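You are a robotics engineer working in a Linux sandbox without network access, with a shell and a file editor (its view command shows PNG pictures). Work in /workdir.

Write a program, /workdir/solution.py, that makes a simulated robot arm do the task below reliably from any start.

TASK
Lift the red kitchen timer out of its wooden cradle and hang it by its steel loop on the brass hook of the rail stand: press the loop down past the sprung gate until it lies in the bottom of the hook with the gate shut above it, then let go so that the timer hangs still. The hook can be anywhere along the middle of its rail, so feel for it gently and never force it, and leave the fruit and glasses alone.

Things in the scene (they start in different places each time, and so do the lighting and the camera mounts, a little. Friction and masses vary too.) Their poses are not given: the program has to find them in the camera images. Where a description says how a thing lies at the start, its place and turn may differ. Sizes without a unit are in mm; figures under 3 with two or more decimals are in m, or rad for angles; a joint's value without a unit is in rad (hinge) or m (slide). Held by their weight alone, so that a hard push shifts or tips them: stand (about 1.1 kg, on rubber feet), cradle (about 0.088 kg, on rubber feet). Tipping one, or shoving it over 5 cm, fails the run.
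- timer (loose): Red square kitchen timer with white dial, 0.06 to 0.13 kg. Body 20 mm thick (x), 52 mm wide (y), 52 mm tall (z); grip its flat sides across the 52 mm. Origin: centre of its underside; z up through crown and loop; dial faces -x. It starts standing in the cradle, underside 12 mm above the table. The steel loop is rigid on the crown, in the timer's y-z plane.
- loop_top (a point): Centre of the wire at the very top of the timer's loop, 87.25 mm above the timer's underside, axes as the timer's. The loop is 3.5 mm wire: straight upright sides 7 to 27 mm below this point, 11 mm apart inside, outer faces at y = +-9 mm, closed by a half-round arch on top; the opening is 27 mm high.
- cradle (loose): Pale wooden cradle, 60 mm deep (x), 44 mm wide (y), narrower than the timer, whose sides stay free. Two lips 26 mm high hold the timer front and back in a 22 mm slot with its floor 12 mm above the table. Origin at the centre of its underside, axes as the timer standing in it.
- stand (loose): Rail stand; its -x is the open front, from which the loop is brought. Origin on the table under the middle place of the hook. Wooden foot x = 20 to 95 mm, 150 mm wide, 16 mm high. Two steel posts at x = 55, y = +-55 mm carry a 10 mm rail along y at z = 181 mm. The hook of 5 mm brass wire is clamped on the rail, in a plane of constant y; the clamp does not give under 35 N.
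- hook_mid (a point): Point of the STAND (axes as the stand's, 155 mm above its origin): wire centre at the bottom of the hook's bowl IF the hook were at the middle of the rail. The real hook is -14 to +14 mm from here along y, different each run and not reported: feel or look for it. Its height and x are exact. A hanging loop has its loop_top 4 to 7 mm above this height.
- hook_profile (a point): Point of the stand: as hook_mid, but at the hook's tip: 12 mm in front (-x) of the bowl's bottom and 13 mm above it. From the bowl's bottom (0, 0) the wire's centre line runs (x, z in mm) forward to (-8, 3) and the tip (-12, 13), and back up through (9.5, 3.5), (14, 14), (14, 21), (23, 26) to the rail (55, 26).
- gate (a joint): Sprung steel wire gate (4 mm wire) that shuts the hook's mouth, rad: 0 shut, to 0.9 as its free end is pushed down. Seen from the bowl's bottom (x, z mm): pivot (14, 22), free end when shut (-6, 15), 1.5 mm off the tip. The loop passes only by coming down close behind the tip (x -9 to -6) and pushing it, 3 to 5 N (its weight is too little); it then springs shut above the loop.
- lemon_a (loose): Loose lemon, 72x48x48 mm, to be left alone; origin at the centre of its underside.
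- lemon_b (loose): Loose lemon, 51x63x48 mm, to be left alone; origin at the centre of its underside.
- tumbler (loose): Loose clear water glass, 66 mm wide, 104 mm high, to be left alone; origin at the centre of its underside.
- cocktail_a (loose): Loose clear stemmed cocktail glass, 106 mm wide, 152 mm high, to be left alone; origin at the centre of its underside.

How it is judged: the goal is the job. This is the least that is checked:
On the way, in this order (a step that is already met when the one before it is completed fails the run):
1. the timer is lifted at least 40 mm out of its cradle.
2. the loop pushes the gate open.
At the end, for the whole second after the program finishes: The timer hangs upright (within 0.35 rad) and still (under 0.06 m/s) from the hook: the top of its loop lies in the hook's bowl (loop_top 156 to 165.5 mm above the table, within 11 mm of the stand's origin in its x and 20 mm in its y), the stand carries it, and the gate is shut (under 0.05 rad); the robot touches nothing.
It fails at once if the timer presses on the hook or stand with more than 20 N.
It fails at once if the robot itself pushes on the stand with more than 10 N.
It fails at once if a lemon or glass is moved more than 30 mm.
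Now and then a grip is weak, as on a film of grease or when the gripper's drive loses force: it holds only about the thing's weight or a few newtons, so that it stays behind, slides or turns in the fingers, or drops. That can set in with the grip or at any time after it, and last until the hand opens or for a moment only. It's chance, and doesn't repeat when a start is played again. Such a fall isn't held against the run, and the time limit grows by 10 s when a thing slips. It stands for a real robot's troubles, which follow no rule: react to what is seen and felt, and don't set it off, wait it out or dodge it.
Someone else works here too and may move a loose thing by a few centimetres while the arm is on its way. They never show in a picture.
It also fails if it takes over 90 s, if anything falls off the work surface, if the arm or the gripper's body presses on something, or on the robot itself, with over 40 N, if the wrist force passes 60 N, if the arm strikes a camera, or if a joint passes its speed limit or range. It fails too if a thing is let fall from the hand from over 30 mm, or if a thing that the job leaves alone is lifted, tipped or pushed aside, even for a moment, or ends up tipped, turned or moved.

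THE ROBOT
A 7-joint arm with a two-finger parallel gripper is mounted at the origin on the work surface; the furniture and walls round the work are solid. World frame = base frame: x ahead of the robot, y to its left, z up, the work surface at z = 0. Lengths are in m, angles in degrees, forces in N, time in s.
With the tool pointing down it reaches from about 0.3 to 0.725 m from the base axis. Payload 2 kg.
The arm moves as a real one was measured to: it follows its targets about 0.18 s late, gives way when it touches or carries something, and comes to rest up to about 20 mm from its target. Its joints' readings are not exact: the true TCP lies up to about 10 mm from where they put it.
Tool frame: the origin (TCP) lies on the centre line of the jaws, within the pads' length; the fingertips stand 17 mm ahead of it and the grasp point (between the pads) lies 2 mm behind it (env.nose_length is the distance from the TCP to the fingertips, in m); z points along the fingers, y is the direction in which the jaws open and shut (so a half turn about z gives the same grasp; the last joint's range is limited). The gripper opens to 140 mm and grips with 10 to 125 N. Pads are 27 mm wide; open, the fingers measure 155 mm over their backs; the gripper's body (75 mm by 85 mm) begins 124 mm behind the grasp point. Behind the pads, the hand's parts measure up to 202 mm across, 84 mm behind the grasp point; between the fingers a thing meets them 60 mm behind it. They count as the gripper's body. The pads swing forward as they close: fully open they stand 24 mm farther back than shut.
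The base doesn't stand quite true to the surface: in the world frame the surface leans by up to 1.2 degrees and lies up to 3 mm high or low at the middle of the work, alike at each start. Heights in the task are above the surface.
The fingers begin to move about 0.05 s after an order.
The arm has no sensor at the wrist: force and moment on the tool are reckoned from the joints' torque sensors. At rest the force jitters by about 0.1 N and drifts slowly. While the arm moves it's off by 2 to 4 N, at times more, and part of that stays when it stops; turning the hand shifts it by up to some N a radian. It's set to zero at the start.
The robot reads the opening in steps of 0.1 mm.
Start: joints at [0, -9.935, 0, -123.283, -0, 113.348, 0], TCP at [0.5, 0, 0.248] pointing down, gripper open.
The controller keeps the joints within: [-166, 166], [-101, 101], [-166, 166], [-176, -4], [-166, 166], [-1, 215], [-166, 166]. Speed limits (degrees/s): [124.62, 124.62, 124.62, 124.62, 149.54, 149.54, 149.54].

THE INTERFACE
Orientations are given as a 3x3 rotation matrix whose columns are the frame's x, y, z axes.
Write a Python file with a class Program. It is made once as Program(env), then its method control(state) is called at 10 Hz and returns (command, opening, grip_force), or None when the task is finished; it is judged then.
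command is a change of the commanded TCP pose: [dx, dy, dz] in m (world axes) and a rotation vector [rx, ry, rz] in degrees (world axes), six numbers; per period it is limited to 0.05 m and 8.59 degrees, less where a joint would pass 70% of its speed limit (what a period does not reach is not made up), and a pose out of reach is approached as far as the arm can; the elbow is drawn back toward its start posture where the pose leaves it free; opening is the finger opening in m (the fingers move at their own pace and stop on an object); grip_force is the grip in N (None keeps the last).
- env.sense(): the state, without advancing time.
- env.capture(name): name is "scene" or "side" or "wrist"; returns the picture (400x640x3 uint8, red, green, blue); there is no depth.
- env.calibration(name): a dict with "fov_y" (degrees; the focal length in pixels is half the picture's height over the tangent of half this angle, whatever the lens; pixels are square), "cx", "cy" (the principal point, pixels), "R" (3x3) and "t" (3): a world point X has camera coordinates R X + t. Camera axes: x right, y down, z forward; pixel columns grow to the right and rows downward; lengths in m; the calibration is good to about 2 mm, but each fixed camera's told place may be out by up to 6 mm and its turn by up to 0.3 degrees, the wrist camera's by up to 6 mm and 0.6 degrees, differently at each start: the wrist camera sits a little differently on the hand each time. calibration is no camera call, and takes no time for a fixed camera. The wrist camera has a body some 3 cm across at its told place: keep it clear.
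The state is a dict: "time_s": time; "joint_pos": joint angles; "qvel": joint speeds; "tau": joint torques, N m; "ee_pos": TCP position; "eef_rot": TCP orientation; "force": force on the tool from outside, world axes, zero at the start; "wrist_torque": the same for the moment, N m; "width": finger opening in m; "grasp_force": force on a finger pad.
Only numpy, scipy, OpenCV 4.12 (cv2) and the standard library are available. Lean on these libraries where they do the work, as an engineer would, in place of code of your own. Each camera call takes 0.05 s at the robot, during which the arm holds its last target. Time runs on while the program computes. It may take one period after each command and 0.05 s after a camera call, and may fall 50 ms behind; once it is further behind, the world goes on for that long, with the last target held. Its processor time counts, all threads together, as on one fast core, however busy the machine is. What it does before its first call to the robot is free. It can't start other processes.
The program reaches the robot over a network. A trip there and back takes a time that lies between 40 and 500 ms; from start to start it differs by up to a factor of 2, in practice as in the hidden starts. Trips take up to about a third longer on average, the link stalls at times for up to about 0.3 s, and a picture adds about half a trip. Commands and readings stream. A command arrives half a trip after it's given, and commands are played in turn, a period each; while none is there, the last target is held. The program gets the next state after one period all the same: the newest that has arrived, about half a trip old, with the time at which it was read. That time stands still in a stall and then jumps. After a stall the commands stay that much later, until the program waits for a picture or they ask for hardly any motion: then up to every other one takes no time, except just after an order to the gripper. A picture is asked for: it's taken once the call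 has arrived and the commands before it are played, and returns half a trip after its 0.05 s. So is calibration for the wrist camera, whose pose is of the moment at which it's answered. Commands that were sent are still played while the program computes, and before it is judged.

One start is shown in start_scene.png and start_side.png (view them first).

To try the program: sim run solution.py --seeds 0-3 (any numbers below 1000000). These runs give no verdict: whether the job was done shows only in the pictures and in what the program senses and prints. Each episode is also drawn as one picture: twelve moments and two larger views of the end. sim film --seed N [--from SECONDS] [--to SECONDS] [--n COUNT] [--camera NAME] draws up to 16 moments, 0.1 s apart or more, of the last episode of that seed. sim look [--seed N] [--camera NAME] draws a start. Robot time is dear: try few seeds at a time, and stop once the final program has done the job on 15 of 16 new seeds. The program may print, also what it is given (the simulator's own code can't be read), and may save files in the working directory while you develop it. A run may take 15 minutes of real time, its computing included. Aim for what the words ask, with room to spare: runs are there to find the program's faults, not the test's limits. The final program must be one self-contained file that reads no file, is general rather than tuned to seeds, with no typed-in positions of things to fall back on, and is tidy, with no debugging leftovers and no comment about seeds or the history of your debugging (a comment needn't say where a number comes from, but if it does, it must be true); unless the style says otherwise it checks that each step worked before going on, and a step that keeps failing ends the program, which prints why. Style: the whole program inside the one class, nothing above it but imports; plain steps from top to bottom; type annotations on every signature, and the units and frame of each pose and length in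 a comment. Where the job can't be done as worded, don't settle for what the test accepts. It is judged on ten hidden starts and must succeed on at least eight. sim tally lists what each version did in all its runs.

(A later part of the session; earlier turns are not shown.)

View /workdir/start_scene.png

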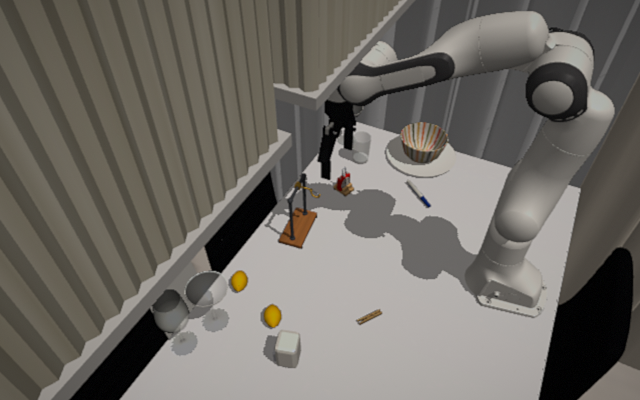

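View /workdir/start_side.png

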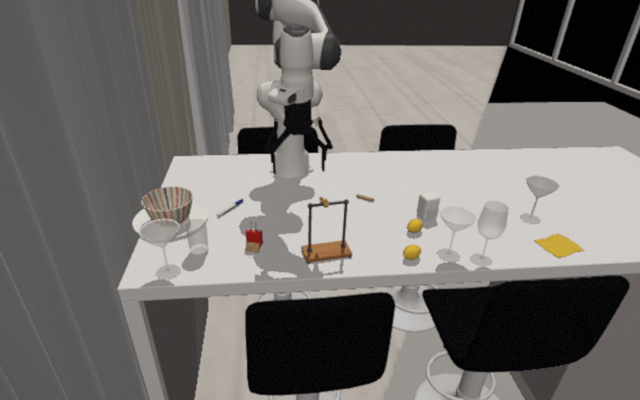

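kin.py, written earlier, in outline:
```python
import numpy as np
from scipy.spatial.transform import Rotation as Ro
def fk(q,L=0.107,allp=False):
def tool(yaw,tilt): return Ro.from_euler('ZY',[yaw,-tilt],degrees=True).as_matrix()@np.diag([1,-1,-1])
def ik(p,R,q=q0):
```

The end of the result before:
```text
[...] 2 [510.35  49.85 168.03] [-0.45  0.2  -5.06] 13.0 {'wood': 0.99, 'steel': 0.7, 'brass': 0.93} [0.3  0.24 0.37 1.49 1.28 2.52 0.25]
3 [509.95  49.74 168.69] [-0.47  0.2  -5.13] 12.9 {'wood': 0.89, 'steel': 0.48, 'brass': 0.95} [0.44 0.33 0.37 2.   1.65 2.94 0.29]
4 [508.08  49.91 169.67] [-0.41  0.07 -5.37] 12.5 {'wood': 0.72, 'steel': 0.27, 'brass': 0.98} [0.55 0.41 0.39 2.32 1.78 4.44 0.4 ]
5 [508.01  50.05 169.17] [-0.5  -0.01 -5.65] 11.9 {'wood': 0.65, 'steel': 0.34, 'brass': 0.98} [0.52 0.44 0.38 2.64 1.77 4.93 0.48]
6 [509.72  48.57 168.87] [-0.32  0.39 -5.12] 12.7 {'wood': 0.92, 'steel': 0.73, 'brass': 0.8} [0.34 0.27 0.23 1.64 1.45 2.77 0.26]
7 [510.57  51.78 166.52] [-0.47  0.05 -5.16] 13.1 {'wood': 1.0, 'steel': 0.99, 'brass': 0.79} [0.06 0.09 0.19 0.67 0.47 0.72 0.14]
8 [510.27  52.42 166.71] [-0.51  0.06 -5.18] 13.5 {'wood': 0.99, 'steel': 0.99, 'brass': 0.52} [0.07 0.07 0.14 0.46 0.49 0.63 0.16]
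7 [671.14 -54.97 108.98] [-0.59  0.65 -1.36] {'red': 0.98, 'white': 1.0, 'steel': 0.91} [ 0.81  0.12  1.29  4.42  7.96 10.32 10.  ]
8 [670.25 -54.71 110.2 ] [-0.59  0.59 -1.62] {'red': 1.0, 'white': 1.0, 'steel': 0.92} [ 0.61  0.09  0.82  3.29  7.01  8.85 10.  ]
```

```bash
cd /workdir; cat > servo.py <<'E'
import numpy as np
from kin import *
def jac(q,LL=L):
    T,Ts=fk(np.degrees(q),LL,True)
    return T,np.array([np.r_[np.cross(t[:3,2],T[:3,3]-t[:3,3]),t[:3,2]] for t in Ts]).T
B=np.radians([.3,.85,.25,.75,.6,1.25,.9]);Kq=np.array([40,30,50,25,35,25,10.])
Q=np.radians(ik(np.array([.5,.1,.13]),tool(10,15)))
def run(seed,ki,fb,eps,wr,ks):
    g=np.random.default_rng(seed);q=Q.copy();qc=Q.copy();T0,J=jac(q);Jf=jac(q,.107)[1];K=np.diag(Kq)+Jf.T@np.diag([120]*3+[10]*3)@Jf
    fr=np.array([.3,.7,.3,.55,.6,.7,.28])*g.uniform(.75,1.25,7);bias=np.array([0,-.6,0,.45,0,.15,0])+g.normal(0,.12,7)*fr
    Ji=np.linalg.pinv(J);dl=g.integers(2,5);hist=[np.zeros(6)]*dl;u=np.zeros(6);ts=[];es=[];ref=np.zeros(6);dq=np.zeros(7)
    for m in range(6):
        ref=ref+np.r_[g.normal(0,[.01,.002][m%2],3),0,0,0];ok=0
        for t in range(60):
            e=ref-hist[-dl];ew=e*[1,1,1,wr,wr,wr];s=np.clip(Ji@ew/np.radians(eps),-1,1)
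            if t>=dl+2: u+=.1*ki*ew+.1*ks*J@(B*s)
            c=ref+u+J@(fb*B*s);qc=Ji@c
            for k in range(5):
                tau=K@(qc-dq)-bias;dq=dq+.02/.18*(tau-np.clip(tau,-fr,fr))/np.diag(K)
            hist.append(J@dq)
            ok=ok+1 if np.linalg.norm(e[:3])<.0008 else 0
            if ok>=2:break
        ts.append(t);es.append(np.linalg.norm((ref-J@dq)[:3])*1e3)
    return ts,es
for par in [(1,0,.1,.3,0),(2,0,.1,.3,0),(1,0,.1,.3,.4),(1,.5,.1,.3,0),(1,.7,.1,.3,0),(1,.7,.1,0,0),(1,.7,.1,1,0),(1,.7,.05,.3,0),(1,.5,.1,.3,.2),(1,.5,.1,0,.2),(1,.5,.2,0,.3),(1.5,.6,.15,0,0),(2,.5,.15,0,0),(1,.3,.1,0,.3),(1.5,.6,.08,0,0.1)]:
    r=np.array([run(s,*par) for s in range(30)]);print(par,'t',r[:,0].mean().round(1),np.percentile(r[:,0],90),'e',r[:,1].mean().round(2),np.percentile(r[:,1],95).round(2))
E
python3 servo.py
```

```text
(1, 0, 0.1, 0.3, 0) t 36.9 59.0 e 0.73 1.83
(2, 0, 0.1, 0.3, 0) t 39.0 59.0 e 0.96 2.09
(1, 0, 0.1, 0.3, 0.4) t 41.0 59.0 e 1.26 2.94
(1, 0.5, 0.1, 0.3, 0) t 40.5 59.0 e 1.04 2.31
(1, 0.7, 0.1, 0.3, 0) t 40.6 59.0 e 1.12 2.89
(1, 0.7, 0.1, 0, 0) t 42.8 59.0 e 1.41 3.07
(1, 0.7, 0.1, 1, 0) t 33.6 59.0 e 0.73 1.34
(1, 0.7, 0.05, 0.3, 0) t 37.8 59.0 e 1.53 4.12
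(1, 0.5, 0.1, 0.3, 0.2) t 36.5 59.0 e 1.13 2.8
(1, 0.5, 0.1, 0, 0.2) t 40.6 59.0 e 1.14 2.8
(1, 0.5, 0.2, 0, 0.3) t 37.3 59.0 e 0.78 1.81
(1.5, 0.6, 0.15, 0, 0) t 40.2 59.0 e 1.2 2.73
(2, 0.5, 0.15, 0, 0) t 41.8 59.0 e 1.29 3.07
(1, 0.3, 0.1, 0, 0.3) t 36.3 59.0 e 1.04 3.05
(1.5, 0.6, 0.08, 0, 0.1) t 42.2 59.0 e 1.66 3.37
```

```bash
cd /workdir; sed -i 's/<.0008/<.0012/; /^for par/,$d' servo.py; cat >> servo.py <<'E'
import itertools
R=[]
for par in itertools.product((.7,1.2,1.8),(0,.4,.6,.8),(.05,.12,.25),(1,),(0,.15)):
    r=np.array([run(s,*par) for s in range(20)]);R.append((r[:,0].mean().round(1),np.percentile(r[:,0],90).round(),r[:,1].mean().round(2),np.percentile(r[:,1],95).round(2),par))
for r in sorted(R)[:14]+[r for r in R if r[-1][1]==0][::6]:print(*r)
E
python3 servo.py
```

```text
20.8 37.0 1.21 2.29 (1.8, 0.8, 0.25, 1, 0.15)
21.0 38.0 1.13 2.6 (1.8, 0.6, 0.25, 1, 0.15)
21.3 36.0 1.72 5.05 (1.8, 0.8, 0.12, 1, 0)
21.6 39.0 1.11 2.43 (1.8, 0.8, 0.25, 1, 0)
21.6 40.0 1.19 2.58 (1.8, 0.6, 0.25, 1, 0)
22.1 38.0 0.99 1.75 (1.2, 0.8, 0.25, 1, 0.15)
22.3 38.0 1.59 4.56 (1.2, 0.8, 0.12, 1, 0.15)
22.4 36.0 1.16 2.81 (1.2, 0.6, 0.12, 1, 0.15)
23.0 40.0 1.03 1.76 (1.2, 0.6, 0.25, 1, 0.15)
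23.2 39.0 1.51 3.81 (1.8, 0.6, 0.12, 1, 0.15)
23.6 45.0 1.09 2.29 (1.8, 0.4, 0.25, 1, 0.15)
23.7 42.0 1.22 2.65 (1.8, 0.6, 0.12, 1, 0)
24.1 47.0 1.26 2.91 (1.8, 0.4, 0.12, 1, 0)
24.1 53.0 2.0 5.16 (1.8, 0.8, 0.12, 1, 0.15)
36.2 59.0 1.07 2.15 (0.7, 0, 0.05, 1, 0)
30.5 59.0 1.04 1.85 (1.2, 0, 0.05, 1, 0)
32.4 58.0 1.12 2.24 (1.8, 0, 0.05, 1, 0)
```

```bash
cd /workdir; cat > solution.py <<'E'
import itertools
from collections import deque
from typing import Any, Callable, Generator, NamedTuple

import cv2
import numpy as np
from scipy.spatial.transform import Rotation


class Program:
    """Takes the timer from its cradle and hangs it on the gated hook.

    Lengths are in m and angles in rad unless marked. A pose is a 4x4 matrix, in the world frame
    unless marked. The hook frame has the stand's axes and its origin at the wire's centre in the
    bottom of the bowl. The steps are generators that yield one command per period; see run().
    """

    Steps = Generator[tuple, None, Any]
    Part = tuple[str, np.ndarray, float]  # colour, points and radius of a rounded hull (m, own frame)

    class Failure(Exception):
        """The job cannot go on."""

    class View(NamedTuple):
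        maps: dict[str, np.ndarray]  # one picture per colour
        focal: float  # pixels
        centre: np.ndarray  # pixels
        from_world: np.ndarray  # world frame to camera frame
        tool: np.ndarray  # TCP pose when the picture was taken

    PERIOD = 0.1  # s
    TIME_LIMIT = 88.0  # s
    GRIP = 70.0  # N
    OPEN = 0.09  # m, jaws on the way to and from the timer
    TILT = np.radians(15)  # the hand leans back so that it clears the hook and sees the dial
    TRAVEL = 0.26  # m, TCP above the table: a held timer clears the stand
    LOOP = np.array([0, 0, 0.08725])  # m, timer frame: top of the loop
    BODY = np.array([0, 0, 0.026])  # m, timer frame: middle of the body
    GRASP = np.array([0, 0, 0.034])  # m, timer frame: where the TCP goes
    HOOK_HEIGHT = 0.155  # m, bowl above the stand's origin
    FRICTION = np.radians([0.3, 0.85, 0.25, 0.75, 0.6, 1.25, 0.9])  # lead at which a joint slips
    ANGLES = np.linspace(0, 2 * np.pi, 32, endpoint=False)
    COMPASS = np.c_[np.cos(ANGLES), np.sin(ANGLES)]

    def __init__(self, env: Any) -> None:
        self.env = env
        self.state = env.sense()
        self.command = self.tool()  # pose last sent to the arm
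        self.goals = deque([self.tool()], maxlen=5)  # poses wanted in the last periods
        self.trim = np.zeros(6)  # integral term, world axes: m and rad
        self.elapsed = 0.0  # s between the last two states
        self.opening = 0.14  # m
        self.hook_y = 0.0  # m, stand frame
        self.steps = self.run()

    def control(self, state: dict) -> tuple | None:
        self.elapsed = state["time_s"] - self.state["time_s"]
        self.state = state
        return next(self.steps, None)

    # ------------------------------------------------------------------ the job

    def run(self) -> Steps:
        self.wrist = self.env.calibration("wrist")
        self.mount = self.pose(self.wrist["R"], self.wrist["t"]) @ self.tool()  # tool to camera frame
        try:
            self.find_things()
            yield from self.survey_stand()
            yield from self.pick_timer()
            yield from self.carry_to_hook()
            yield from self.thread_loop()
            yield from self.press_loop()
            yield from self.let_go()
        except self.Failure as failure:
            print("Stopped:", failure)

    def find_things(self) -> None:
        """Rough poses of the stand and the timer from a fixed camera."""
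        for name in ("side", "scene"):
            view = self.look(name)
            self.stand = self.find_stand(view, 0.0)
            self.timer = self.find_timer(view, 0.012)
            if self.stand is not None and self.timer is not None:
                self.table = 0.0  # m, height of the table as the wrist camera sees it
                return
        raise self.Failure("the fixed cameras do not show both the timer and the stand")

    def survey_stand(self) -> Steps:
        """Measures the stand and the hook's place on the rail with the wrist camera."""
        yield from self.travel(self.hand_at(self.stand, (-0.03, 0, 0.235), self.TILT))
        yield from self.wait(0.5)
        stand = self.find_stand(self.look("wrist"), self.table)
        if stand is None:
            raise self.Failure("the wrist camera does not show the stand")
        self.stand, self.table = stand, stand[2, 3]
        yield from self.move(self.hand_at(self.stand, (-0.045, 0, 0.175), self.TILT))
        yield from self.wait(0.5)
        self.stand, score = self.fit(self.look("wrist"), self.stand_parts, self.stand, (0.005, 0.02, 0.003))

    def pick_timer(self) -> Steps:
        self.opening = self.OPEN
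        tilt = self.grasp_tilt()
        yield from self.travel(self.hand_at(self.timer, self.GRASP + (0, 0, 0.12), tilt))
        yield from self.wait(0.5)
        self.timer = self.find_timer(self.look("wrist"), self.table + 0.012)
        yield from self.move(self.hand_at(self.timer, self.GRASP + (0, 0, 0.06), tilt))
        yield from self.settle(0.003)
        self.timer, score = self.track_timer(self.look("wrist"), self.timer)
        yield from self.move(self.hand_at(self.timer, self.GRASP, tilt), 0.08)
        yield from self.settle(0.002)
        self.timer, score = self.track_timer(self.look("wrist"), self.timer)
        self.opening = 0.0
        yield from self.wait(1.2)
        self.held = np.linalg.inv(self.tool()) @ self.timer
        self.check_grip()
        yield from self.move(self.shifted(self.goals[-1], (0, 0, 0.06)), 0.08)
        yield from self.wait(0.4)
        self.check_grip()

    def check_grip(self) -> View:
        view = self.look("wrist")
        timer, score = self.track_timer(view, view.tool @ self.held)
        self.held = np.linalg.inv(view.tool) @ timer
        return view

    def carry_to_hook(self) -> Steps:
        yield from self.travel(self.loop_at((-0.07, 0, 0.03)))
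        yield from self.wait(0.5)
        self.check_hook(self.check_grip())

    def check_hook(self, view: View) -> None:
        self.stand, score = self.fit(view, self.stand_parts, self.stand, (0.003, 0.004, 0.0003), self.screens(view))

    def thread_loop(self) -> Steps:
        yield from self.move(self.loop_at((-0.025, 0, 0.0225)), 0.06)
        yield from self.settle(0.0012)
        self.check_hook(self.check_grip())
        yield from self.move(self.loop_at((-0.025, 0, 0.0225)), 0.06)
        yield from self.settle(0.0012)
        yield from self.move(self.loop_at((-0.007, 0, 0.0225)), 0.015)
        yield from self.settle(0.0012)
        self.check_hook(self.check_grip())

    def press_loop(self) -> Steps:
        rest = self.state["force"]
        for _ in range(80):
            x, _, z = self.loop_place()
            goal = (np.interp(z, (0.006, 0.012), (-0.005, -0.007)), 0, max(z - 0.006, 0.003))
            yield self.servo(self.loop_at(goal), True)
            if (self.state["force"] - rest)[2] > 8:
                break
        self.check_hook(self.check_grip())
        yield from self.move(self.loop_at((-0.001, 0, 0.006)), 0.01)
        yield from self.settle(0.001)
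        self.check_hook(self.check_grip())

    def let_go(self) -> Steps:
        self.opening = self.OPEN
        yield from self.wait(1.0)
        self.look("wrist")
        yield from self.move(self.hand_at(self.stand, (-0.07, self.hook_y, 0.15), self.TILT), 0.1)
        self.opening = 0.14
        yield from self.move(self.hand_at(self.stand @ self.turned(0.6), (-0.05, 0, 0.16), self.TILT))
        yield from self.wait(0.5)
        self.look("wrist")

    # ------------------------------------------------------------------ geometry

    @staticmethod
    def pose(rotation: np.ndarray, position: Any) -> np.ndarray:
        pose = np.eye(4)
        pose[:3, :3], pose[:3, 3] = rotation, position
        return pose

    @staticmethod
    def apply(pose: np.ndarray, points: Any) -> np.ndarray:
        return np.asarray(points) @ pose[:3, :3].T + pose[:3, 3]

    def turned(self, yaw: float, position: Any = (0, 0, 0)) -> np.ndarray:
        """An upright pose."""
        return self.pose(Rotation.from_euler("z", yaw).as_matrix(), position)

    def shifted(self, pose: np.ndarray, offset: Any) -> np.ndarray:
        """The pose moved by an offset in world axes."""
        return self.pose(pose[:3, :3], pose[:3, 3] + offset)

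    def nudged(self, pose: np.ndarray, twist: np.ndarray) -> np.ndarray:
        """The pose moved and turned about its origin by a twist in world axes."""
        return self.pose(Rotation.from_rotvec(twist[3:]).as_matrix() @ pose[:3, :3], pose[:3, 3] + twist[:3])

    @staticmethod
    def twist(start: np.ndarray, end: np.ndarray) -> np.ndarray:
        """Shift and rotation vector, world axes, from one pose to another."""
        turn = Rotation.from_matrix(end[:3, :3] @ start[:3, :3].T)
        return np.r_[end[:3, 3] - start[:3, 3], turn.as_rotvec()]

    def tool(self) -> np.ndarray:
        return self.pose(self.state["eef_rot"], self.state["ee_pos"])

    def hand_at(self, thing: np.ndarray, point: Any, tilt: float) -> np.ndarray:
        """TCP pose at a point of a thing's frame: jaws along its y, fingers down and tilted to its +x."""
        yaw = np.arctan2(-thing[0, 1], thing[1, 1])
        return self.pose(Rotation.from_euler("ZYX", (yaw, -tilt, np.pi)).as_matrix(), self.apply(thing, point))

    def hook(self) -> np.ndarray:
        return self.stand @ self.turned(0, (0, self.hook_y, self.HOOK_HEIGHT))

    def loop_at(self, point: Any) -> np.ndarray:
        """TCP pose that holds the timer upright with the loop's top at a point of the hook frame."""
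        return self.hook() @ self.turned(0, point - self.LOOP) @ np.linalg.inv(self.held)

    def loop_place(self) -> np.ndarray:
        """Top of the held timer's loop, hook frame."""
        return self.apply(np.linalg.inv(self.hook()) @ self.tool() @ self.held, self.LOOP)

    def clearance(self, tool: np.ndarray) -> float:
        """Gap between the stand and the half-open hand with its camera at a TCP pose."""
        along = np.linspace(0, 1, 12)[:, None]
        bars = [((55, -55, 0), (55, -55, 181)), ((55, 55, 0), (55, 55, 181)), ((55, -55, 181), (55, 55, 181)),
                ((-12, 0, 165), (55, 0, 190)), ((25, -70, 8), (25, 70, 8)), ((90, -70, 8), (90, 70, 8))]  # mm, stand frame
        points = np.vstack([(1 - along) * a + along * b for a, b in bars]) / 1000
        points = self.apply(np.linalg.inv(tool) @ self.stand, points)
        boxes = [((0, 0, -0.02), (0.014, 0.06, 0.04)), ((0, 0, -0.09), (0.02, 0.09, 0.04)),
                 ((0, 0, -0.24), (0.045, 0.045, 0.115)),
                 (np.linalg.inv(self.mount)[:3, 3], (0.02, 0.02, 0.02))]  # centres and half sizes, tool frame
        return min(np.linalg.norm(np.maximum(abs(points - c) - h, 0), axis=1).min() for c, h in boxes) - 0.012

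    def grasp_tilt(self) -> float:
        """The largest tilt at which the hand comes down on the timer well clear of the stand."""
        def gap(tilt: float) -> float:
            poses = [self.hand_at(self.timer, self.GRASP + (0, 0, up), tilt) for up in np.arange(0, 0.2, 0.03)]
            return min(0.025, *map(self.clearance, poses))
        return max(self.TILT * np.array([1, 2 / 3, 1 / 3, 0]), key=gap)

    # ------------------------------------------------------------------ motion

    def jacobian(self) -> np.ndarray:
        """TCP twist in world axes per rad of each joint."""
        links = zip((0, 0, 0, 0.0825, -0.0825, 0, 0.088), (0.333, 0, 0.316, 0, 0.384, 0, 0),
                    (0, -90, 90, 90, -90, 90, 90), self.state["joint_pos"])  # Denavit-Hartenberg: m, degrees
        frame, columns = np.eye(4), []
        for a, d, alpha, angle in links:
            turn = Rotation.from_euler("XZ", (alpha, angle), degrees=True).as_matrix()
            frame = frame @ self.pose(turn, turn[:, 2] * d + (a, 0, 0))
            columns.append(np.r_[np.cross(frame[:3, 2], self.state["ee_pos"] - frame[:3, 3]), frame[:3, 2]])
        return np.array(columns).T

    def servo(self, goal: np.ndarray, integrate: bool) -> tuple:
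        """One command towards a TCP pose, with a lead against joint friction and an integral term."""
        self.goals.append(goal)
        if integrate:
            self.trim += 1.3 * min(self.elapsed, 0.15) * self.twist(self.tool(), self.goals[0])
            self.trim = np.clip(self.trim, -np.repeat([0.04, 0.08], 3), np.repeat([0.04, 0.08], 3))
        jacobian = self.jacobian()
        joint_error = np.linalg.pinv(jacobian, 0.01) @ self.twist(self.tool(), goal)
        lead = jacobian @ (0.7 * self.FRICTION * np.clip(joint_error / np.radians(0.25), -1, 1))
        step = self.twist(self.command, self.nudged(goal, self.trim + lead))
        step /= max(1, np.linalg.norm(step[:3]) / 0.04, np.linalg.norm(step[3:]) / 0.12)
        self.command = self.nudged(self.command, step)
        return np.r_[step[:3], np.degrees(step[3:])], self.opening, self.GRIP

    def move(self, goal: np.ndarray, speed: float = 0.2) -> Steps:
        """A straight, smooth move of the TCP at a mean speed in m/s."""
        start = self.goals[-1]
        way = self.twist(start, goal)
        seconds = max(np.linalg.norm(way[:3]) / speed, np.linalg.norm(way[3:]) / 0.6, 0.2)
        for s in np.linspace(0, 1, int(np.ceil(seconds / self.PERIOD)) + 1)[1:]:
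            yield self.servo(self.nudged(start, way * s * s * (3 - 2 * s)), speed < 0.03)

    def travel(self, goal: np.ndarray) -> Steps:
        """Moves to a TCP pose, over the stand if the straight way comes close to it."""
        start = self.goals[-1]
        way = self.twist(start, goal)
        if min(self.clearance(self.nudged(start, way * s)) for s in np.linspace(0, 1, 12)) < 0.035:
            for end in (start, goal):
                yield from self.move(self.shifted(end, (0, 0, max(0, self.table + self.TRAVEL - end[2, 3]))))
        yield from self.move(goal)

    def wait(self, seconds: float) -> Steps:
        for _ in range(round(seconds / self.PERIOD)):
            yield self.servo(self.goals[-1], False)

    def settle(self, tolerance: float) -> Steps:
        """Holds the goal until the TCP rests within the tolerance, for 4 s at most."""
        yield from self.wait(0.4)
        count = 0
        for _ in range(36):
            error = np.linalg.norm(self.goals[-1][:3, 3] - self.state["ee_pos"])
            count = count + 1 if error < tolerance else 0
            if count == 2:
                return
            yield self.servo(self.goals[-1], True)

    # ------------------------------------------------------------------ models

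    @staticmethod
    def block(colour: str, low: Any, high: Any, radius: float) -> Part:
        """A box with rounded edges, from its corners in mm."""
        corners = itertools.product(*[(a + radius, b - radius) for a, b in zip(low, high)])
        return colour, np.array(list(corners)) / 1000, radius / 1000

    def drum(self, colour: str, centre: Any, axis: int, radius: float, length: float) -> Part:
        """A cylinder along an axis, from its sizes in mm."""
        ring = np.roll(np.c_[0 * self.ANGLES, self.COMPASS], axis, 1) * radius + centre
        half = np.eye(3)[axis] * length / 2
        return colour, np.r_[ring - half, ring + half] / 1000, 0.0

    @staticmethod
    def wire(colour: str, points: Any, radius: float) -> list[Part]:
        """A round wire through points, from its sizes in mm."""
        return [(colour, np.array(pair) / 1000, radius / 1000) for pair in itertools.pairwise(points)]

    def timer_parts(self) -> list[Part]:
        """The timer in its own frame; later parts hide earlier ones."""
        arch = [(0, 7.25 * np.cos(a), 80 + 7.25 * np.sin(a)) for a in np.linspace(0, np.pi, 7)]
        return [self.block("red", (-10, -26, 0), (10, 26, 52), 5),
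                self.drum("white", (-10.85, 0, 26.2), 0, 22.8, 1.7),
                *[self.drum("white", (0, y, 53.5), 2, 3.1, 3) for y in (-18.2, 18.2)],
                self.drum("", (0, 0, 55), 2, 5, 6),
                *self.wire("steel", [(0, 7.25, 61), *arch, (0, -7.25, 61)], 1.75)]

    def stand_parts(self) -> list[Part]:
        """The stand in its own frame; later parts hide earlier ones."""
        y = self.hook_y * 1000
        parts = [self.block("wood", (20, -75, 1.5), (95, 75, 16), 4.75)]
        for side in (-55, 55):
            parts += self.wire("steel", [(55, side, 25), (55, side, 181)], 5)
            parts += self.wire("steel", [(55, side, 181)] * 2, 8.5)
            parts += [self.drum("", (55, side, 19), 2, 9, 10)]
        profile = [(-12, 13), (-8, 3), (0, 0), (9.5, 3.5), (14, 14), (14, 21), (23, 26), (55, 26)]
        return [*parts, *self.wire("steel", [(55, -55, 181), (55, 55, 181)], 5),
                *self.wire("brass", [(x, y, 155 + z) for x, z in profile], 2.5),
                self.drum("brass", (14, y, 177), 1, 3, 9.5),
                self.drum("brass", (55, y, 181), 1, 10.2, 12.5),
                self.drum("brass", (55, y, 192.5), 2, 4.5, 8),
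                *self.wire("", [(12, y, 176.3), (-6, y, 170)], 2)]

    def screens(self, view: View, timer: np.ndarray | None = None) -> list[np.ndarray]:
        """Outlines, in pixels, of the fingers and the held timer."""
        half = self.state["width"] * 500  # mm
        parts = []
        for side in (-1, 1):
            for y, z, x in (((half - 1, half + 12), (-55, 20), 16), ((half - 3, half + 42), (-125, -45), 19)):
                parts.append(self.block("", (-x, side * y[0], z[0]), (x, side * y[1], z[1]), 0))
        outlines = [self.outline(view, part, view.tool)[1] for part in parts]
        return outlines + [self.outline(view, (c, p, r + 0.001), view.tool @ self.held)[1] for c, p, r in self.timer_parts()]

    # ------------------------------------------------------------------ vision

    def look(self, name: str) -> View:
        """Takes a picture and splits it into colour maps that are zero on anything grey."""
        image = self.env.capture(name).astype(np.float32)
        self.state = self.env.sense()
        if name == "wrist":
            lens, from_world = self.wrist, self.mount @ np.linalg.inv(self.tool())
        else:
            lens = self.env.calibration(name)
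            from_world = self.pose(lens["R"], lens["t"])
        some = image[::8, ::8].reshape(-1, 3)
        grey = some[(some.min(1) > 50) & (some.min(1) > 0.7 * some.max(1))].sum(0) + 1
        r, g, b = cv2.split(image * (grey.mean() / grey))
        red = np.maximum(r - g - np.maximum(g - b, 0), 0)
        maps = {"red": red, "white": -red, "wood": np.maximum(r - b, 0),
                "brass": np.maximum(g - b - 0.7 * abs(r - g), 0), "steel": (r + g + b) / 3}
        focal = len(image) / 2 / np.tan(np.radians(lens["fov_y"]) / 2)
        return self.View(maps, focal, np.array([lens["cx"], lens["cy"]]), from_world, self.tool())

    def pixels(self, view: View, pose: np.ndarray, points: Any) -> np.ndarray:
        """Where points of a thing's frame appear in the picture."""
        seen = self.apply(view.from_world @ pose, points)
        return seen[..., :2] / seen[..., 2:] * view.focal + view.centre

    def at_height(self, view: View, pixels: np.ndarray, height: float) -> np.ndarray:
        """World points at a height that appear at the given pixels."""
        camera = np.linalg.inv(view.from_world)
        rays = np.c_[(np.atleast_2d(pixels) - view.centre) / view.focal, np.ones(np.size(pixels) // 2)] @ camera[:3, :3].T
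        return camera[:3, 3] + rays * (height - camera[2, 3]) / rays[:, 2:]

    def outline(self, view: View, part: Part, pose: np.ndarray) -> tuple[np.ndarray, np.ndarray]:
        """A part's outline as a polygon, in the camera frame and in pixels."""
        points = self.apply(view.from_world @ pose, part[1])
        points[:, 2] = np.maximum(points[:, 2], 0.02)
        reach = points[:, :2] / points[:, 2:] @ self.COMPASS.T
        normals = np.c_[self.COMPASS, -reach.max(0)]
        points = points[reach.argmax(0)] + part[2] * normals / np.linalg.norm(normals, axis=1)[:, None]
        return points, points[:, :2] / points[:, 2:] * view.focal + view.centre

    def contour(self, view: View, parts: list[Part], pose: np.ndarray, screens: Any) -> tuple[np.ndarray, ...]:
        """Visible outline points, 2 pixels apart: place in the thing's frame, pixel, outward normal, colour."""
        outlines = [self.outline(view, part, pose) for part in parts]
        found = []
        for index, (points, polygon) in enumerate(outlines):
            if not parts[index][0]:
                continue
            sides = np.roll(polygon, -1, 0) - polygon
            lengths = np.linalg.norm(sides, axis=1) + 1e-9
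            ends = np.r_[0, np.cumsum(lengths)]
            along = np.arange(1, min(ends[-1], 2000), 2.0)
            k = np.searchsorted(ends, along) - 1
            share = (along - ends[k]) / lengths[k]
            depth = 1 / ((1 - share) / points[k, 2] + share / points[(k + 1) % len(points), 2])
            found.append((polygon[k] + share[:, None] * sides[k], depth,
                          sides[k, ::-1] * (1, -1) / lengths[k, None], np.full(len(k), index)))
        pixels, depth, normals, owner = map(np.concatenate, zip(*found))
        colours = np.array([part[0] for part in parts])[owner]
        height, width = view.maps["red"].shape
        visible = ((pixels > 4) & (pixels < (width - 4, height - 4))).all(1)
        beside = pixels + normals
        for index, polygon in enumerate([polygon for _, polygon in outlines] + list(screens)):
            near = visible & (beside > polygon.min(0)).all(1) & (beside < polygon.max(0)).all(1)
            if index < len(parts):
                near &= (owner < index) | ((owner > index) & (colours == parts[index][0]))
            outward = (np.roll(polygon, -1, 0) - polygon)[:, ::-1] * (1, -1)
            visible[near] = (beside[near] @ outward.T - (polygon * outward).sum(1)).max(1) > 1e-6
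        points = np.c_[(pixels - view.centre) / view.focal, np.ones(len(depth))] * depth[:, None]
        points = self.apply(np.linalg.inv(view.from_world @ pose), points)
        return points[visible], pixels[visible], normals[visible], colours[visible]

    @staticmethod
    def edges(view: View, pixels: np.ndarray, normals: np.ndarray, colours: np.ndarray,
              reach: int) -> tuple[np.ndarray, np.ndarray]:
        """How many pixels along each normal the colour ends, and whether it does so within reach."""
        offsets = np.arange(-reach - 2, reach + 2.25, 0.5)
        probes = (pixels[:, None] + normals[:, None] * offsets[:, None]).astype(np.float32)
        values = np.zeros(probes.shape[:2], np.float32)
        for colour in set(colours):
            values[colours == colour] = cv2.remap(view.maps[colour], probes[colours == colour], None, cv2.INTER_LINEAR)
        inner, outer, offsets = values[:, :-4], values[:, 4:], offsets[2:-2]
        drop = np.where((colours == "steel")[:, None], abs(inner - outer), inner - outer)
        merit = drop / (np.maximum(abs(inner), abs(outer)) + 20) * np.exp(-0.5 * (offsets / (reach + 1)) ** 2)
        rows, k = np.arange(len(drop)), merit[:, 2:-2].argmax(1) + 2
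        found = (merit[rows, k] > 0.15) & (k > 2) & (k < len(offsets) - 3)
        for _ in range(2):
            k = np.clip(k + drop[rows[:, None], k[:, None] + (-1, 0, 1)].argmax(1) - 1, 2, len(offsets) - 3)
        before, peak, after = drop[rows, k - 1], drop[rows, k], drop[rows, k + 1]
        vertex = 0.5 * (before - after) / np.minimum(before - 2 * peak + after, -1e-3)
        return offsets[k] + 0.5 * np.clip(vertex, -1, 1), found

    def fit(self, view: View, model: Callable[[], list[Part]], guess: np.ndarray, doubt: tuple[float, float, float],
            screens: Any = (), reaches: tuple[int, ...] = (7, 4, 3, 2)) -> tuple[np.ndarray, dict[str, float]]:
        """Fits a model's outline to the picture's edges; brass parts may slide along y (hook_y).

        doubt: how far the guess may be out in place (m), turn (rad) and hook_y (m).
        Returns the pose and, per colour, the share of the outline that lies on an edge.
        """
        pivot = model()[-1][1].mean(0)  # m, thing's frame: the end that matters, the gate or the loop
        prior = np.repeat(doubt, (3, 3, 1)) ** -2.0
        change, hook_y = np.zeros(7), self.hook_y

        def changed(x: np.ndarray) -> np.ndarray:
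            turn = Rotation.from_rotvec(x[3:6]).as_matrix()
            return guess @ self.pose(turn, x[:3] + pivot - turn @ pivot)

        def misses(x: np.ndarray) -> np.ndarray:
            moved = self.pixels(view, changed(x), points + slides * (hook_y + x[6] - self.hook_y))
            return ((moved - pixels) * normals).sum(1) - offsets

        for reach in reaches:
            points, pixels, normals, colours = self.contour(view, model(), changed(change), screens)
            if len(points) < 20:
                return guess, {}
            offsets, found = self.edges(view, pixels, normals, colours, reach)
            found &= (colours != "steel") | (reach <= 3)
            slides = np.outer(colours == "brass", (0, 1, 0))
            slope = np.array([(misses(change + 1e-5 * unit) - misses(change)) / 1e-5 for unit in np.eye(7)])
            for _ in range(4):
                miss = misses(change)
                weighted = slope * found / (1 + (4 * miss / reach) ** 2)
                change -= np.linalg.solve(weighted @ slope.T + np.diag(prior), weighted @ miss + prior * change)
            good = found & (abs(misses(change)) < 1)
            self.hook_y = hook_y + change[6]
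        return changed(change), {str(colour): good[colours == colour].mean() for colour in set(colours)}

    def match(self, view: View, parts: list[Part], pose: np.ndarray, colour: str, reach: int) -> tuple[float, np.ndarray]:
        """Correlation of the picture with the parts of one colour, and the shift in pixels that gives it."""
        shape = np.zeros(view.maps[colour].shape, np.uint8)
        for part in parts:
            polygon = np.round(self.outline(view, part, pose)[1] * 8).astype(np.int32)
            cv2.fillConvexPoly(shape, polygon, int(part[0] == colour), shift=3)
        x, y, w, h = cv2.boundingRect(shape)
        if w == 0:
            return 0.0, np.zeros(2)
        rim = 6
        window = np.s_[y:y + h + 2 * (reach + rim), x:x + w + 2 * (reach + rim)]
        strength, light = (np.pad(view.maps[key], reach + rim)[window] for key in (colour, "steel"))
        scores = cv2.matchTemplate(np.minimum(3 * strength / (light + 15), 1),
                                   np.pad(shape[y:y + h, x:x + w], rim).astype(np.float32), cv2.TM_CCOEFF_NORMED)
        _, score, _, place = cv2.minMaxLoc(scores)
        return score, np.array(place) - reach

    def slid(self, view: View, pose: np.ndarray, point: Any, shift: np.ndarray) -> np.ndarray:
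        """The pose moved level so that a point of its frame moves by a shift in pixels."""
        place = self.apply(pose, point)
        return self.shifted(pose, self.at_height(view, self.pixels(view, pose, point) + shift, place[2])[0] - place)

    def patches(self, view: View, mask: np.ndarray, height: float) -> list[np.ndarray]:
        """The mask's largest patches within the arm's reach, as world points at a height."""
        _, labels, stats, centres = cv2.connectedComponentsWithStats(mask.astype(np.uint8))
        places = self.at_height(view, centres, height)
        reached = (places[:, 0] > 0.25) & (np.linalg.norm(places[:, :2], axis=1) < 0.8)
        order = [i for i in np.argsort(-stats[:, 4]) if i > 0 and reached[i] and stats[i, 4] > 25]
        return [self.at_height(view, np.argwhere(labels == i)[:, ::-1], height) for i in order[:3]]

    def find_stand(self, view: View, table: float) -> np.ndarray | None:
        """Searches the whole picture for the stand; sets hook_y."""
        maps = view.maps
        wood = (maps["wood"] > 0.4 * maps["steel"] + 6) & (maps["brass"] < 0.2 * maps["wood"]) & (maps["red"] < 0.6 * maps["wood"])
        wood = cv2.morphologyEx(wood.astype(np.uint8), cv2.MORPH_CLOSE, np.ones((7, 7), np.uint8))
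        for patch in self.patches(view, wood, table + 0.012):
            centre, size, angle = cv2.minAreaRect(patch[:, :2].astype(np.float32))
            if not 0.12 < max(size) < 0.19:
                continue
            yaw = np.radians((angle + (0 if size[0] > size[1] else 90)) % 180 - 90)
            stand = self.turned(yaw, (*centre, table)) @ self.turned(0, (-0.0575, 0, 0))
            self.hook_y = 0.0
            stand, _ = self.fit(view, lambda: self.stand_parts()[:1], stand, (0.015, 0.02, 0.01))
            _, shift = self.match(view, self.stand_parts(), stand, "brass", 35)
            self.hook_y = np.clip((np.linalg.inv(stand) @ self.slid(view, stand, (0.03, 0, 0.178), shift))[1, 3], -0.014, 0.014)
            stand, share = self.fit(view, self.stand_parts, stand, (0.015, 0.03, 0.01), reaches=(10, 7, 4, 3, 3, 2))
            if share.get("wood", 0) > 0.6 and share.get("brass", 0) > 0.5:
                return stand
        return None

    def find_timer(self, view: View, height: float) -> np.ndarray | None:
        """Searches the whole picture for the timer standing with its underside at a height."""
        red = view.maps["red"] > 0.6 * view.maps["steel"] + 8
        red = cv2.morphologyEx(red.astype(np.uint8), cv2.MORPH_CLOSE, np.ones((5, 5), np.uint8))
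        for patch in self.patches(view, red, height + 0.04):
            guesses = [self.turned(yaw, (*patch.mean(0)[:2], height)) for yaw in np.radians(np.arange(-45, 46, 15))]
            if np.linalg.norm(patch[0] - np.linalg.inv(view.from_world)[:3, 3]) > 0.7:
                return guesses[3]
            guess = max(guesses, key=lambda pose: self.match(view, self.timer_parts(), pose, "red", 15)[0])
            timer, score = self.track_timer(view, guess)
            if score > 0.6:
                return timer
        return None

    def track_timer(self, view: View, guess: np.ndarray) -> tuple[np.ndarray, float]:
        """The timer's pose near a guess, and the share of its outline that lies on an edge."""
        _, shift = self.match(view, self.timer_parts(), guess, "red", 25)
        timer, share = self.fit(view, self.timer_parts, self.slid(view, guess, self.BODY, shift), (0.01, 0.08, 0.01),
                                reaches=(5, 3, 3, 2))
        return timer, (share.get("red", 0) + share.get("white", 0)) / 2
E
cat > devtail.py <<'E'


import pickle, os, time
_Base = Program
class Program(_Base):
    def __init__(s, env):
        s.key = '%04d' % (int(env.calibration('side')['cx'] * 1e4) % 10000)
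        s.log = []; s.pics = []; s.fits = []
        class E:
            def __getattr__(e, k): return getattr(env, k)
            def capture(e, n):
                s.im = env.capture(n); return s.im
        super().__init__(E())
        np.set_printoptions(precision=1, suppress=True, linewidth=200, legacy='1.25')
        print('KEY', s.key)
        for n in dir(_Base):
            f = getattr(_Base, n)
            if callable(f) and hasattr(f, '__code__') and f.__code__.co_flags & 0x20 and n not in ('move', 'wait', 'settle', 'travel', 'run'):
                def w(*a, f=f, n=n, **k):
                    print('>> %.1f' % s.state['time_s'], n); s.phase = n
                    r = yield from f(s, *a, **k)
                    if r is not None: print('<< %.1f' % s.state['time_s'], n, r)
                    return r
                setattr(s, n, w)
        s.phase = ''
    def control(s, st):
        try: c = super().control(st)
        except Exception:
            import traceback; print(traceback.format_exc()); c = None
        try: lp = s.loop_place()
        except Exception: lp = np.zeros(3)
        s.log.append((st, s.phase, s.command, s.goals[-1], s.trim.copy(), lp))
        if c is None or st['time_s'] > 89 and len(s.log) % 8 == 0: s.dump()
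        return c
    def dump(s):
        pickle.dump((s.log, s.pics, s.fits), open('d/run_%s.pk' % s.key, 'wb'))
    def look(s, n):
        v = super().look(n); s.pics.append((n, s.im, tuple(v)[1:], s.state, s.phase, {k: getattr(s, k, None) for k in ('stand', 'timer', 'held', 'hook_y', 'mount', 'table')})); return v
    def fit(s, view, model, guess, doubt, screens=(), **k):
        T, sh = super().fit(view, model, guess, doubt, screens, **k)
        nm = model.__name__[:5]; s.fits.append((len(s.pics) - 1, nm, T, s.hook_y, sh, screens))
        pt = s.LOOP if nm == 'timer' else (0, s.hook_y, .155)
        TT = np.linalg.inv(view.tool) @ T if nm == 'timer' and s.state['width'] < .06 else T
        try: lp = s.loop_place() * 1e3
        except Exception: lp = ''
        if nm != '<lamb' and os.environ.get('Q') is None: print('  %.1f #%d' % (s.state['time_s'], len(s.pics) - 1), nm, s.apply(TT, pt) * 1e3, Rotation.from_matrix(TT[:3, :3]).as_euler('xyz', True), 'hy %.1f' % (s.hook_y * 1e3), ' '.join('%s%.2f' % (k[:2], v) for k, v in sorted(sh.items())), lp, 'w%.1f g%.0f' % (s.state['width'] * 1e3, s.state['grasp_force']))
        return T, sh
E
cat > go.sh <<'E'
cat solution.py devtail.py > dev.py; sim run dev.py --seeds $1
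E
cat > show.py <<'E'
import pickle,sys,cv2,numpy as np
from solution import Program
np.set_printoptions(precision=1,suppress=True,linewidth=200,legacy='1.25')
def load(key): return pickle.load(open(f'd/run_{key}.pk','rb'))
def replay(pic):
    n,im,v,st,ph,at=pic
    class E:
        def sense(e):return st
        def capture(e,n):return im
        def calibration(e,n):return dict(R=v[2][:3,:3],t=v[2][:3,3],cx=v[1][0],cy=v[1][1],fov_y=np.degrees(2*np.arctan(200/v[0])))
    P=Program(E());P.__dict__.update(at);P.wrist=E().calibration(0);return P,P.look(n)
if __name__=='__main__':
    log,pics,fits=load(sys.argv[1])
    if sys.argv[2]=='log':
        for st,ph,c,g,tr,lp in log[::int(sys.argv[5]) if len(sys.argv)>5 else 1]:
            if float(sys.argv[3])<=st['time_s']<=float(sys.argv[4]): print('%.2f'%st['time_s'],ph[:6],'loop',lp*1e3,'err',(g[:3,3]-st['ee_pos'])*1e3,'lead',(c[:3,3]-st['ee_pos'])*1e3,'F',st['force'],'w%.1f g%.0f'%(st['width']*1e3,st['grasp_force']))
        sys.exit()
    O=[];full=len(sys.argv)>3 and sys.argv[3]=='full'
    for i in (range(len(pics)) if sys.argv[2]=='all' else eval(sys.argv[2]+',')):
        P,v=replay(pics[i]);z=1 if full else 2.4;a=np.array([0,0] if full else [200,160]);sz=(640,400) if full else (600,576)
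        o=cv2.warpAffine(np.ascontiguousarray(pics[i][1][...,::-1]),np.array([[z,0,-a[0]*z],[0,z,-a[1]*z]],float),sz,flags=cv2.INTER_CUBIC)
        last={f[1]:f for f in fits if f[0]==i and f[1]!='<lamb'}
        for _,nm,T,hy,sh,scr in last.values():
            P.hook_y=hy
            for p in P.contour(v,getattr(P,nm+'_parts')(),T,scr)[1]: cv2.circle(o,tuple(((p-a)*z).round().astype(int)),0 if full else 1,(0,255,0) if nm=='timer' else (255,255,0),-1)
        if pics[i][0]=='wrist':o=np.ascontiguousarray(o[::-1,::-1])
        cv2.putText(o,f'{i} {pics[i][3]["time_s"]:.1f} {pics[i][4]}',(5,20),0,.6,(0,255,255),2);O.append(o)
    while len(O)%3:O.append(0*O[0])
    cv2.imwrite('d/m.png',np.vstack([np.hstack(O[i:i+3]) for i in range(0,len(O),3)]))
E
sh go.sh 2
```

```text
seed 2: ran (49.02 s, 0.16 s of it while the program computed)
  peaks (forces smoothed over 0.04 s; joint_speed as a share of its limit): {'wrist_N': 7.27, 'joint_speed': 0.44}; upsets: ['stand was moved 19 mm at 2.2 s']
  printed:
    KEY 1102
      0.3 #0 stand [536.6 -88.1 142. ] [ -0.1  -0.3 -14.6] hy -2.1 br0.81 st0.98 wo1.00  w140.0 g0
    >> 0.3 survey_stand
      1.8 #1 stand [553.6 -88.  166.4] [  0.1   0.3 -15.8] hy -1.7 br0.87 st0.97 wo1.00  w140.0 g0
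      2.8 #2 stand [551.1 -93.8 166.9] [ -1.5  -0.3 -11.3] hy -3.9 br0.23 st0.24 wo0.21  w140.0 g0
    >> 2.8 pick_timer
      5.9 #3 timer [608.2 159.9 110.5] [  0.4   0.3 -15.1] hy -3.9 re0.80 st0.93 wh0.73  w90.0 g0
      8.3 #4 timer [606.1 156.7 106.1] [  0.4   0.9 -15.2] hy -3.9 re0.83 st0.92 wh0.75  w90.0 g0
      12.3 #5 timer [605.4 156.4 107.3] [  0.6   1.  -15.2] hy -3.9 re0.81 st0.87 wh0.76  w90.0 g0
      13.8 #6 timer [ 13.   -2.1 -53. ] [-179.7  -16.3    0.2] hy -3.9 re0.78 st0.85 wh0.75 [  4.  257.4 -52.7] w51.9 g5
      15.2 #7 timer [ 10.2  -2.1 -46.5] [-179.7  -16.4    0.2] hy -3.9 re0.93 st0.93 wh0.85 [  5.1 256.1   6.9] w49.4 g74
    >> 15.2 carry_to_hook
      18.9 #8 timer [  9.8  -2.2 -46.6] [-179.7  -15.8    0.1] hy -3.9 re0.94 st0.69 wh0.86 [-71.4   1.2  23.4] w49.4 g74
      18.9 #8 stand [548.6 -92.5 164.1] [ -1.5  -0.3 -11.3] hy -3.9 br0.16 wo0.33 [-71.8   1.2  23.3] w49.4 g74
    >> 18.9 thread_loop
      23.5 #9 timer [ 10.1  -2.2 -46.5] [-179.7  -16.2    0.1] hy -3.9 re0.93 st0.84 wh0.85 [-25.2   1.1  22.4] w49.4 g74
      23.5 #9 stand [545.9 -93.  162.4] [ -1.6  -0.3 -11.2] hy -3.8 br0.18 st0.07 wo0.17 [-24.8   1.1  22.5] w49.4 g74
      30.6 #10 timer [  9.9  -2.2 -46.9] [-179.6  -16.1    0.1] hy -3.8 re0.93 st0.89 wh0.85 [-4.2  0.1 25. ] w49.4 g74
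      30.6 #10 stand [543.8 -92.7 164.9] [ -1.7  -0.3 -11.2] hy -3.8 br0.12 st0.05 wo0.15 [-4.6 -0.  25.3] w49.4 g74
    >> 30.6 press_loop
      38.9 #11 timer [ 10.1  -2.2 -46.6] [-179.7  -16.2    0.1] hy -3.8 re0.93 st0.85 wh0.86 [-4.6  0.1  2.8] w49.4 g74
      38.9 #11 stand [543.9 -92.3 164.3] [ -1.7  -0.3 -11.3] hy -3.8 br0.14 st0.21 wo0.15 [-4.3  0.1  2.6] w49.4 g74
      43.6 #12 timer [ 10.1  -2.2 -46.6] [-179.7  -16.3    0.1] hy -3.8 re0.95 st0.86 wh0.86 [-1.3 -0.2  6.3] w49.4 g74
      43.6 #12 stand [541.  -92.1 163.8] [ -1.7  -0.3 -11.3] hy -3.8 br0.11 st0.04 wo0.15 [-1.2 -0.2  6.3] w49.4 g74
    >> 43.6 let_go
seed 2 drawn, picture: /workdir/pics/film_3_2.png
1 run
```

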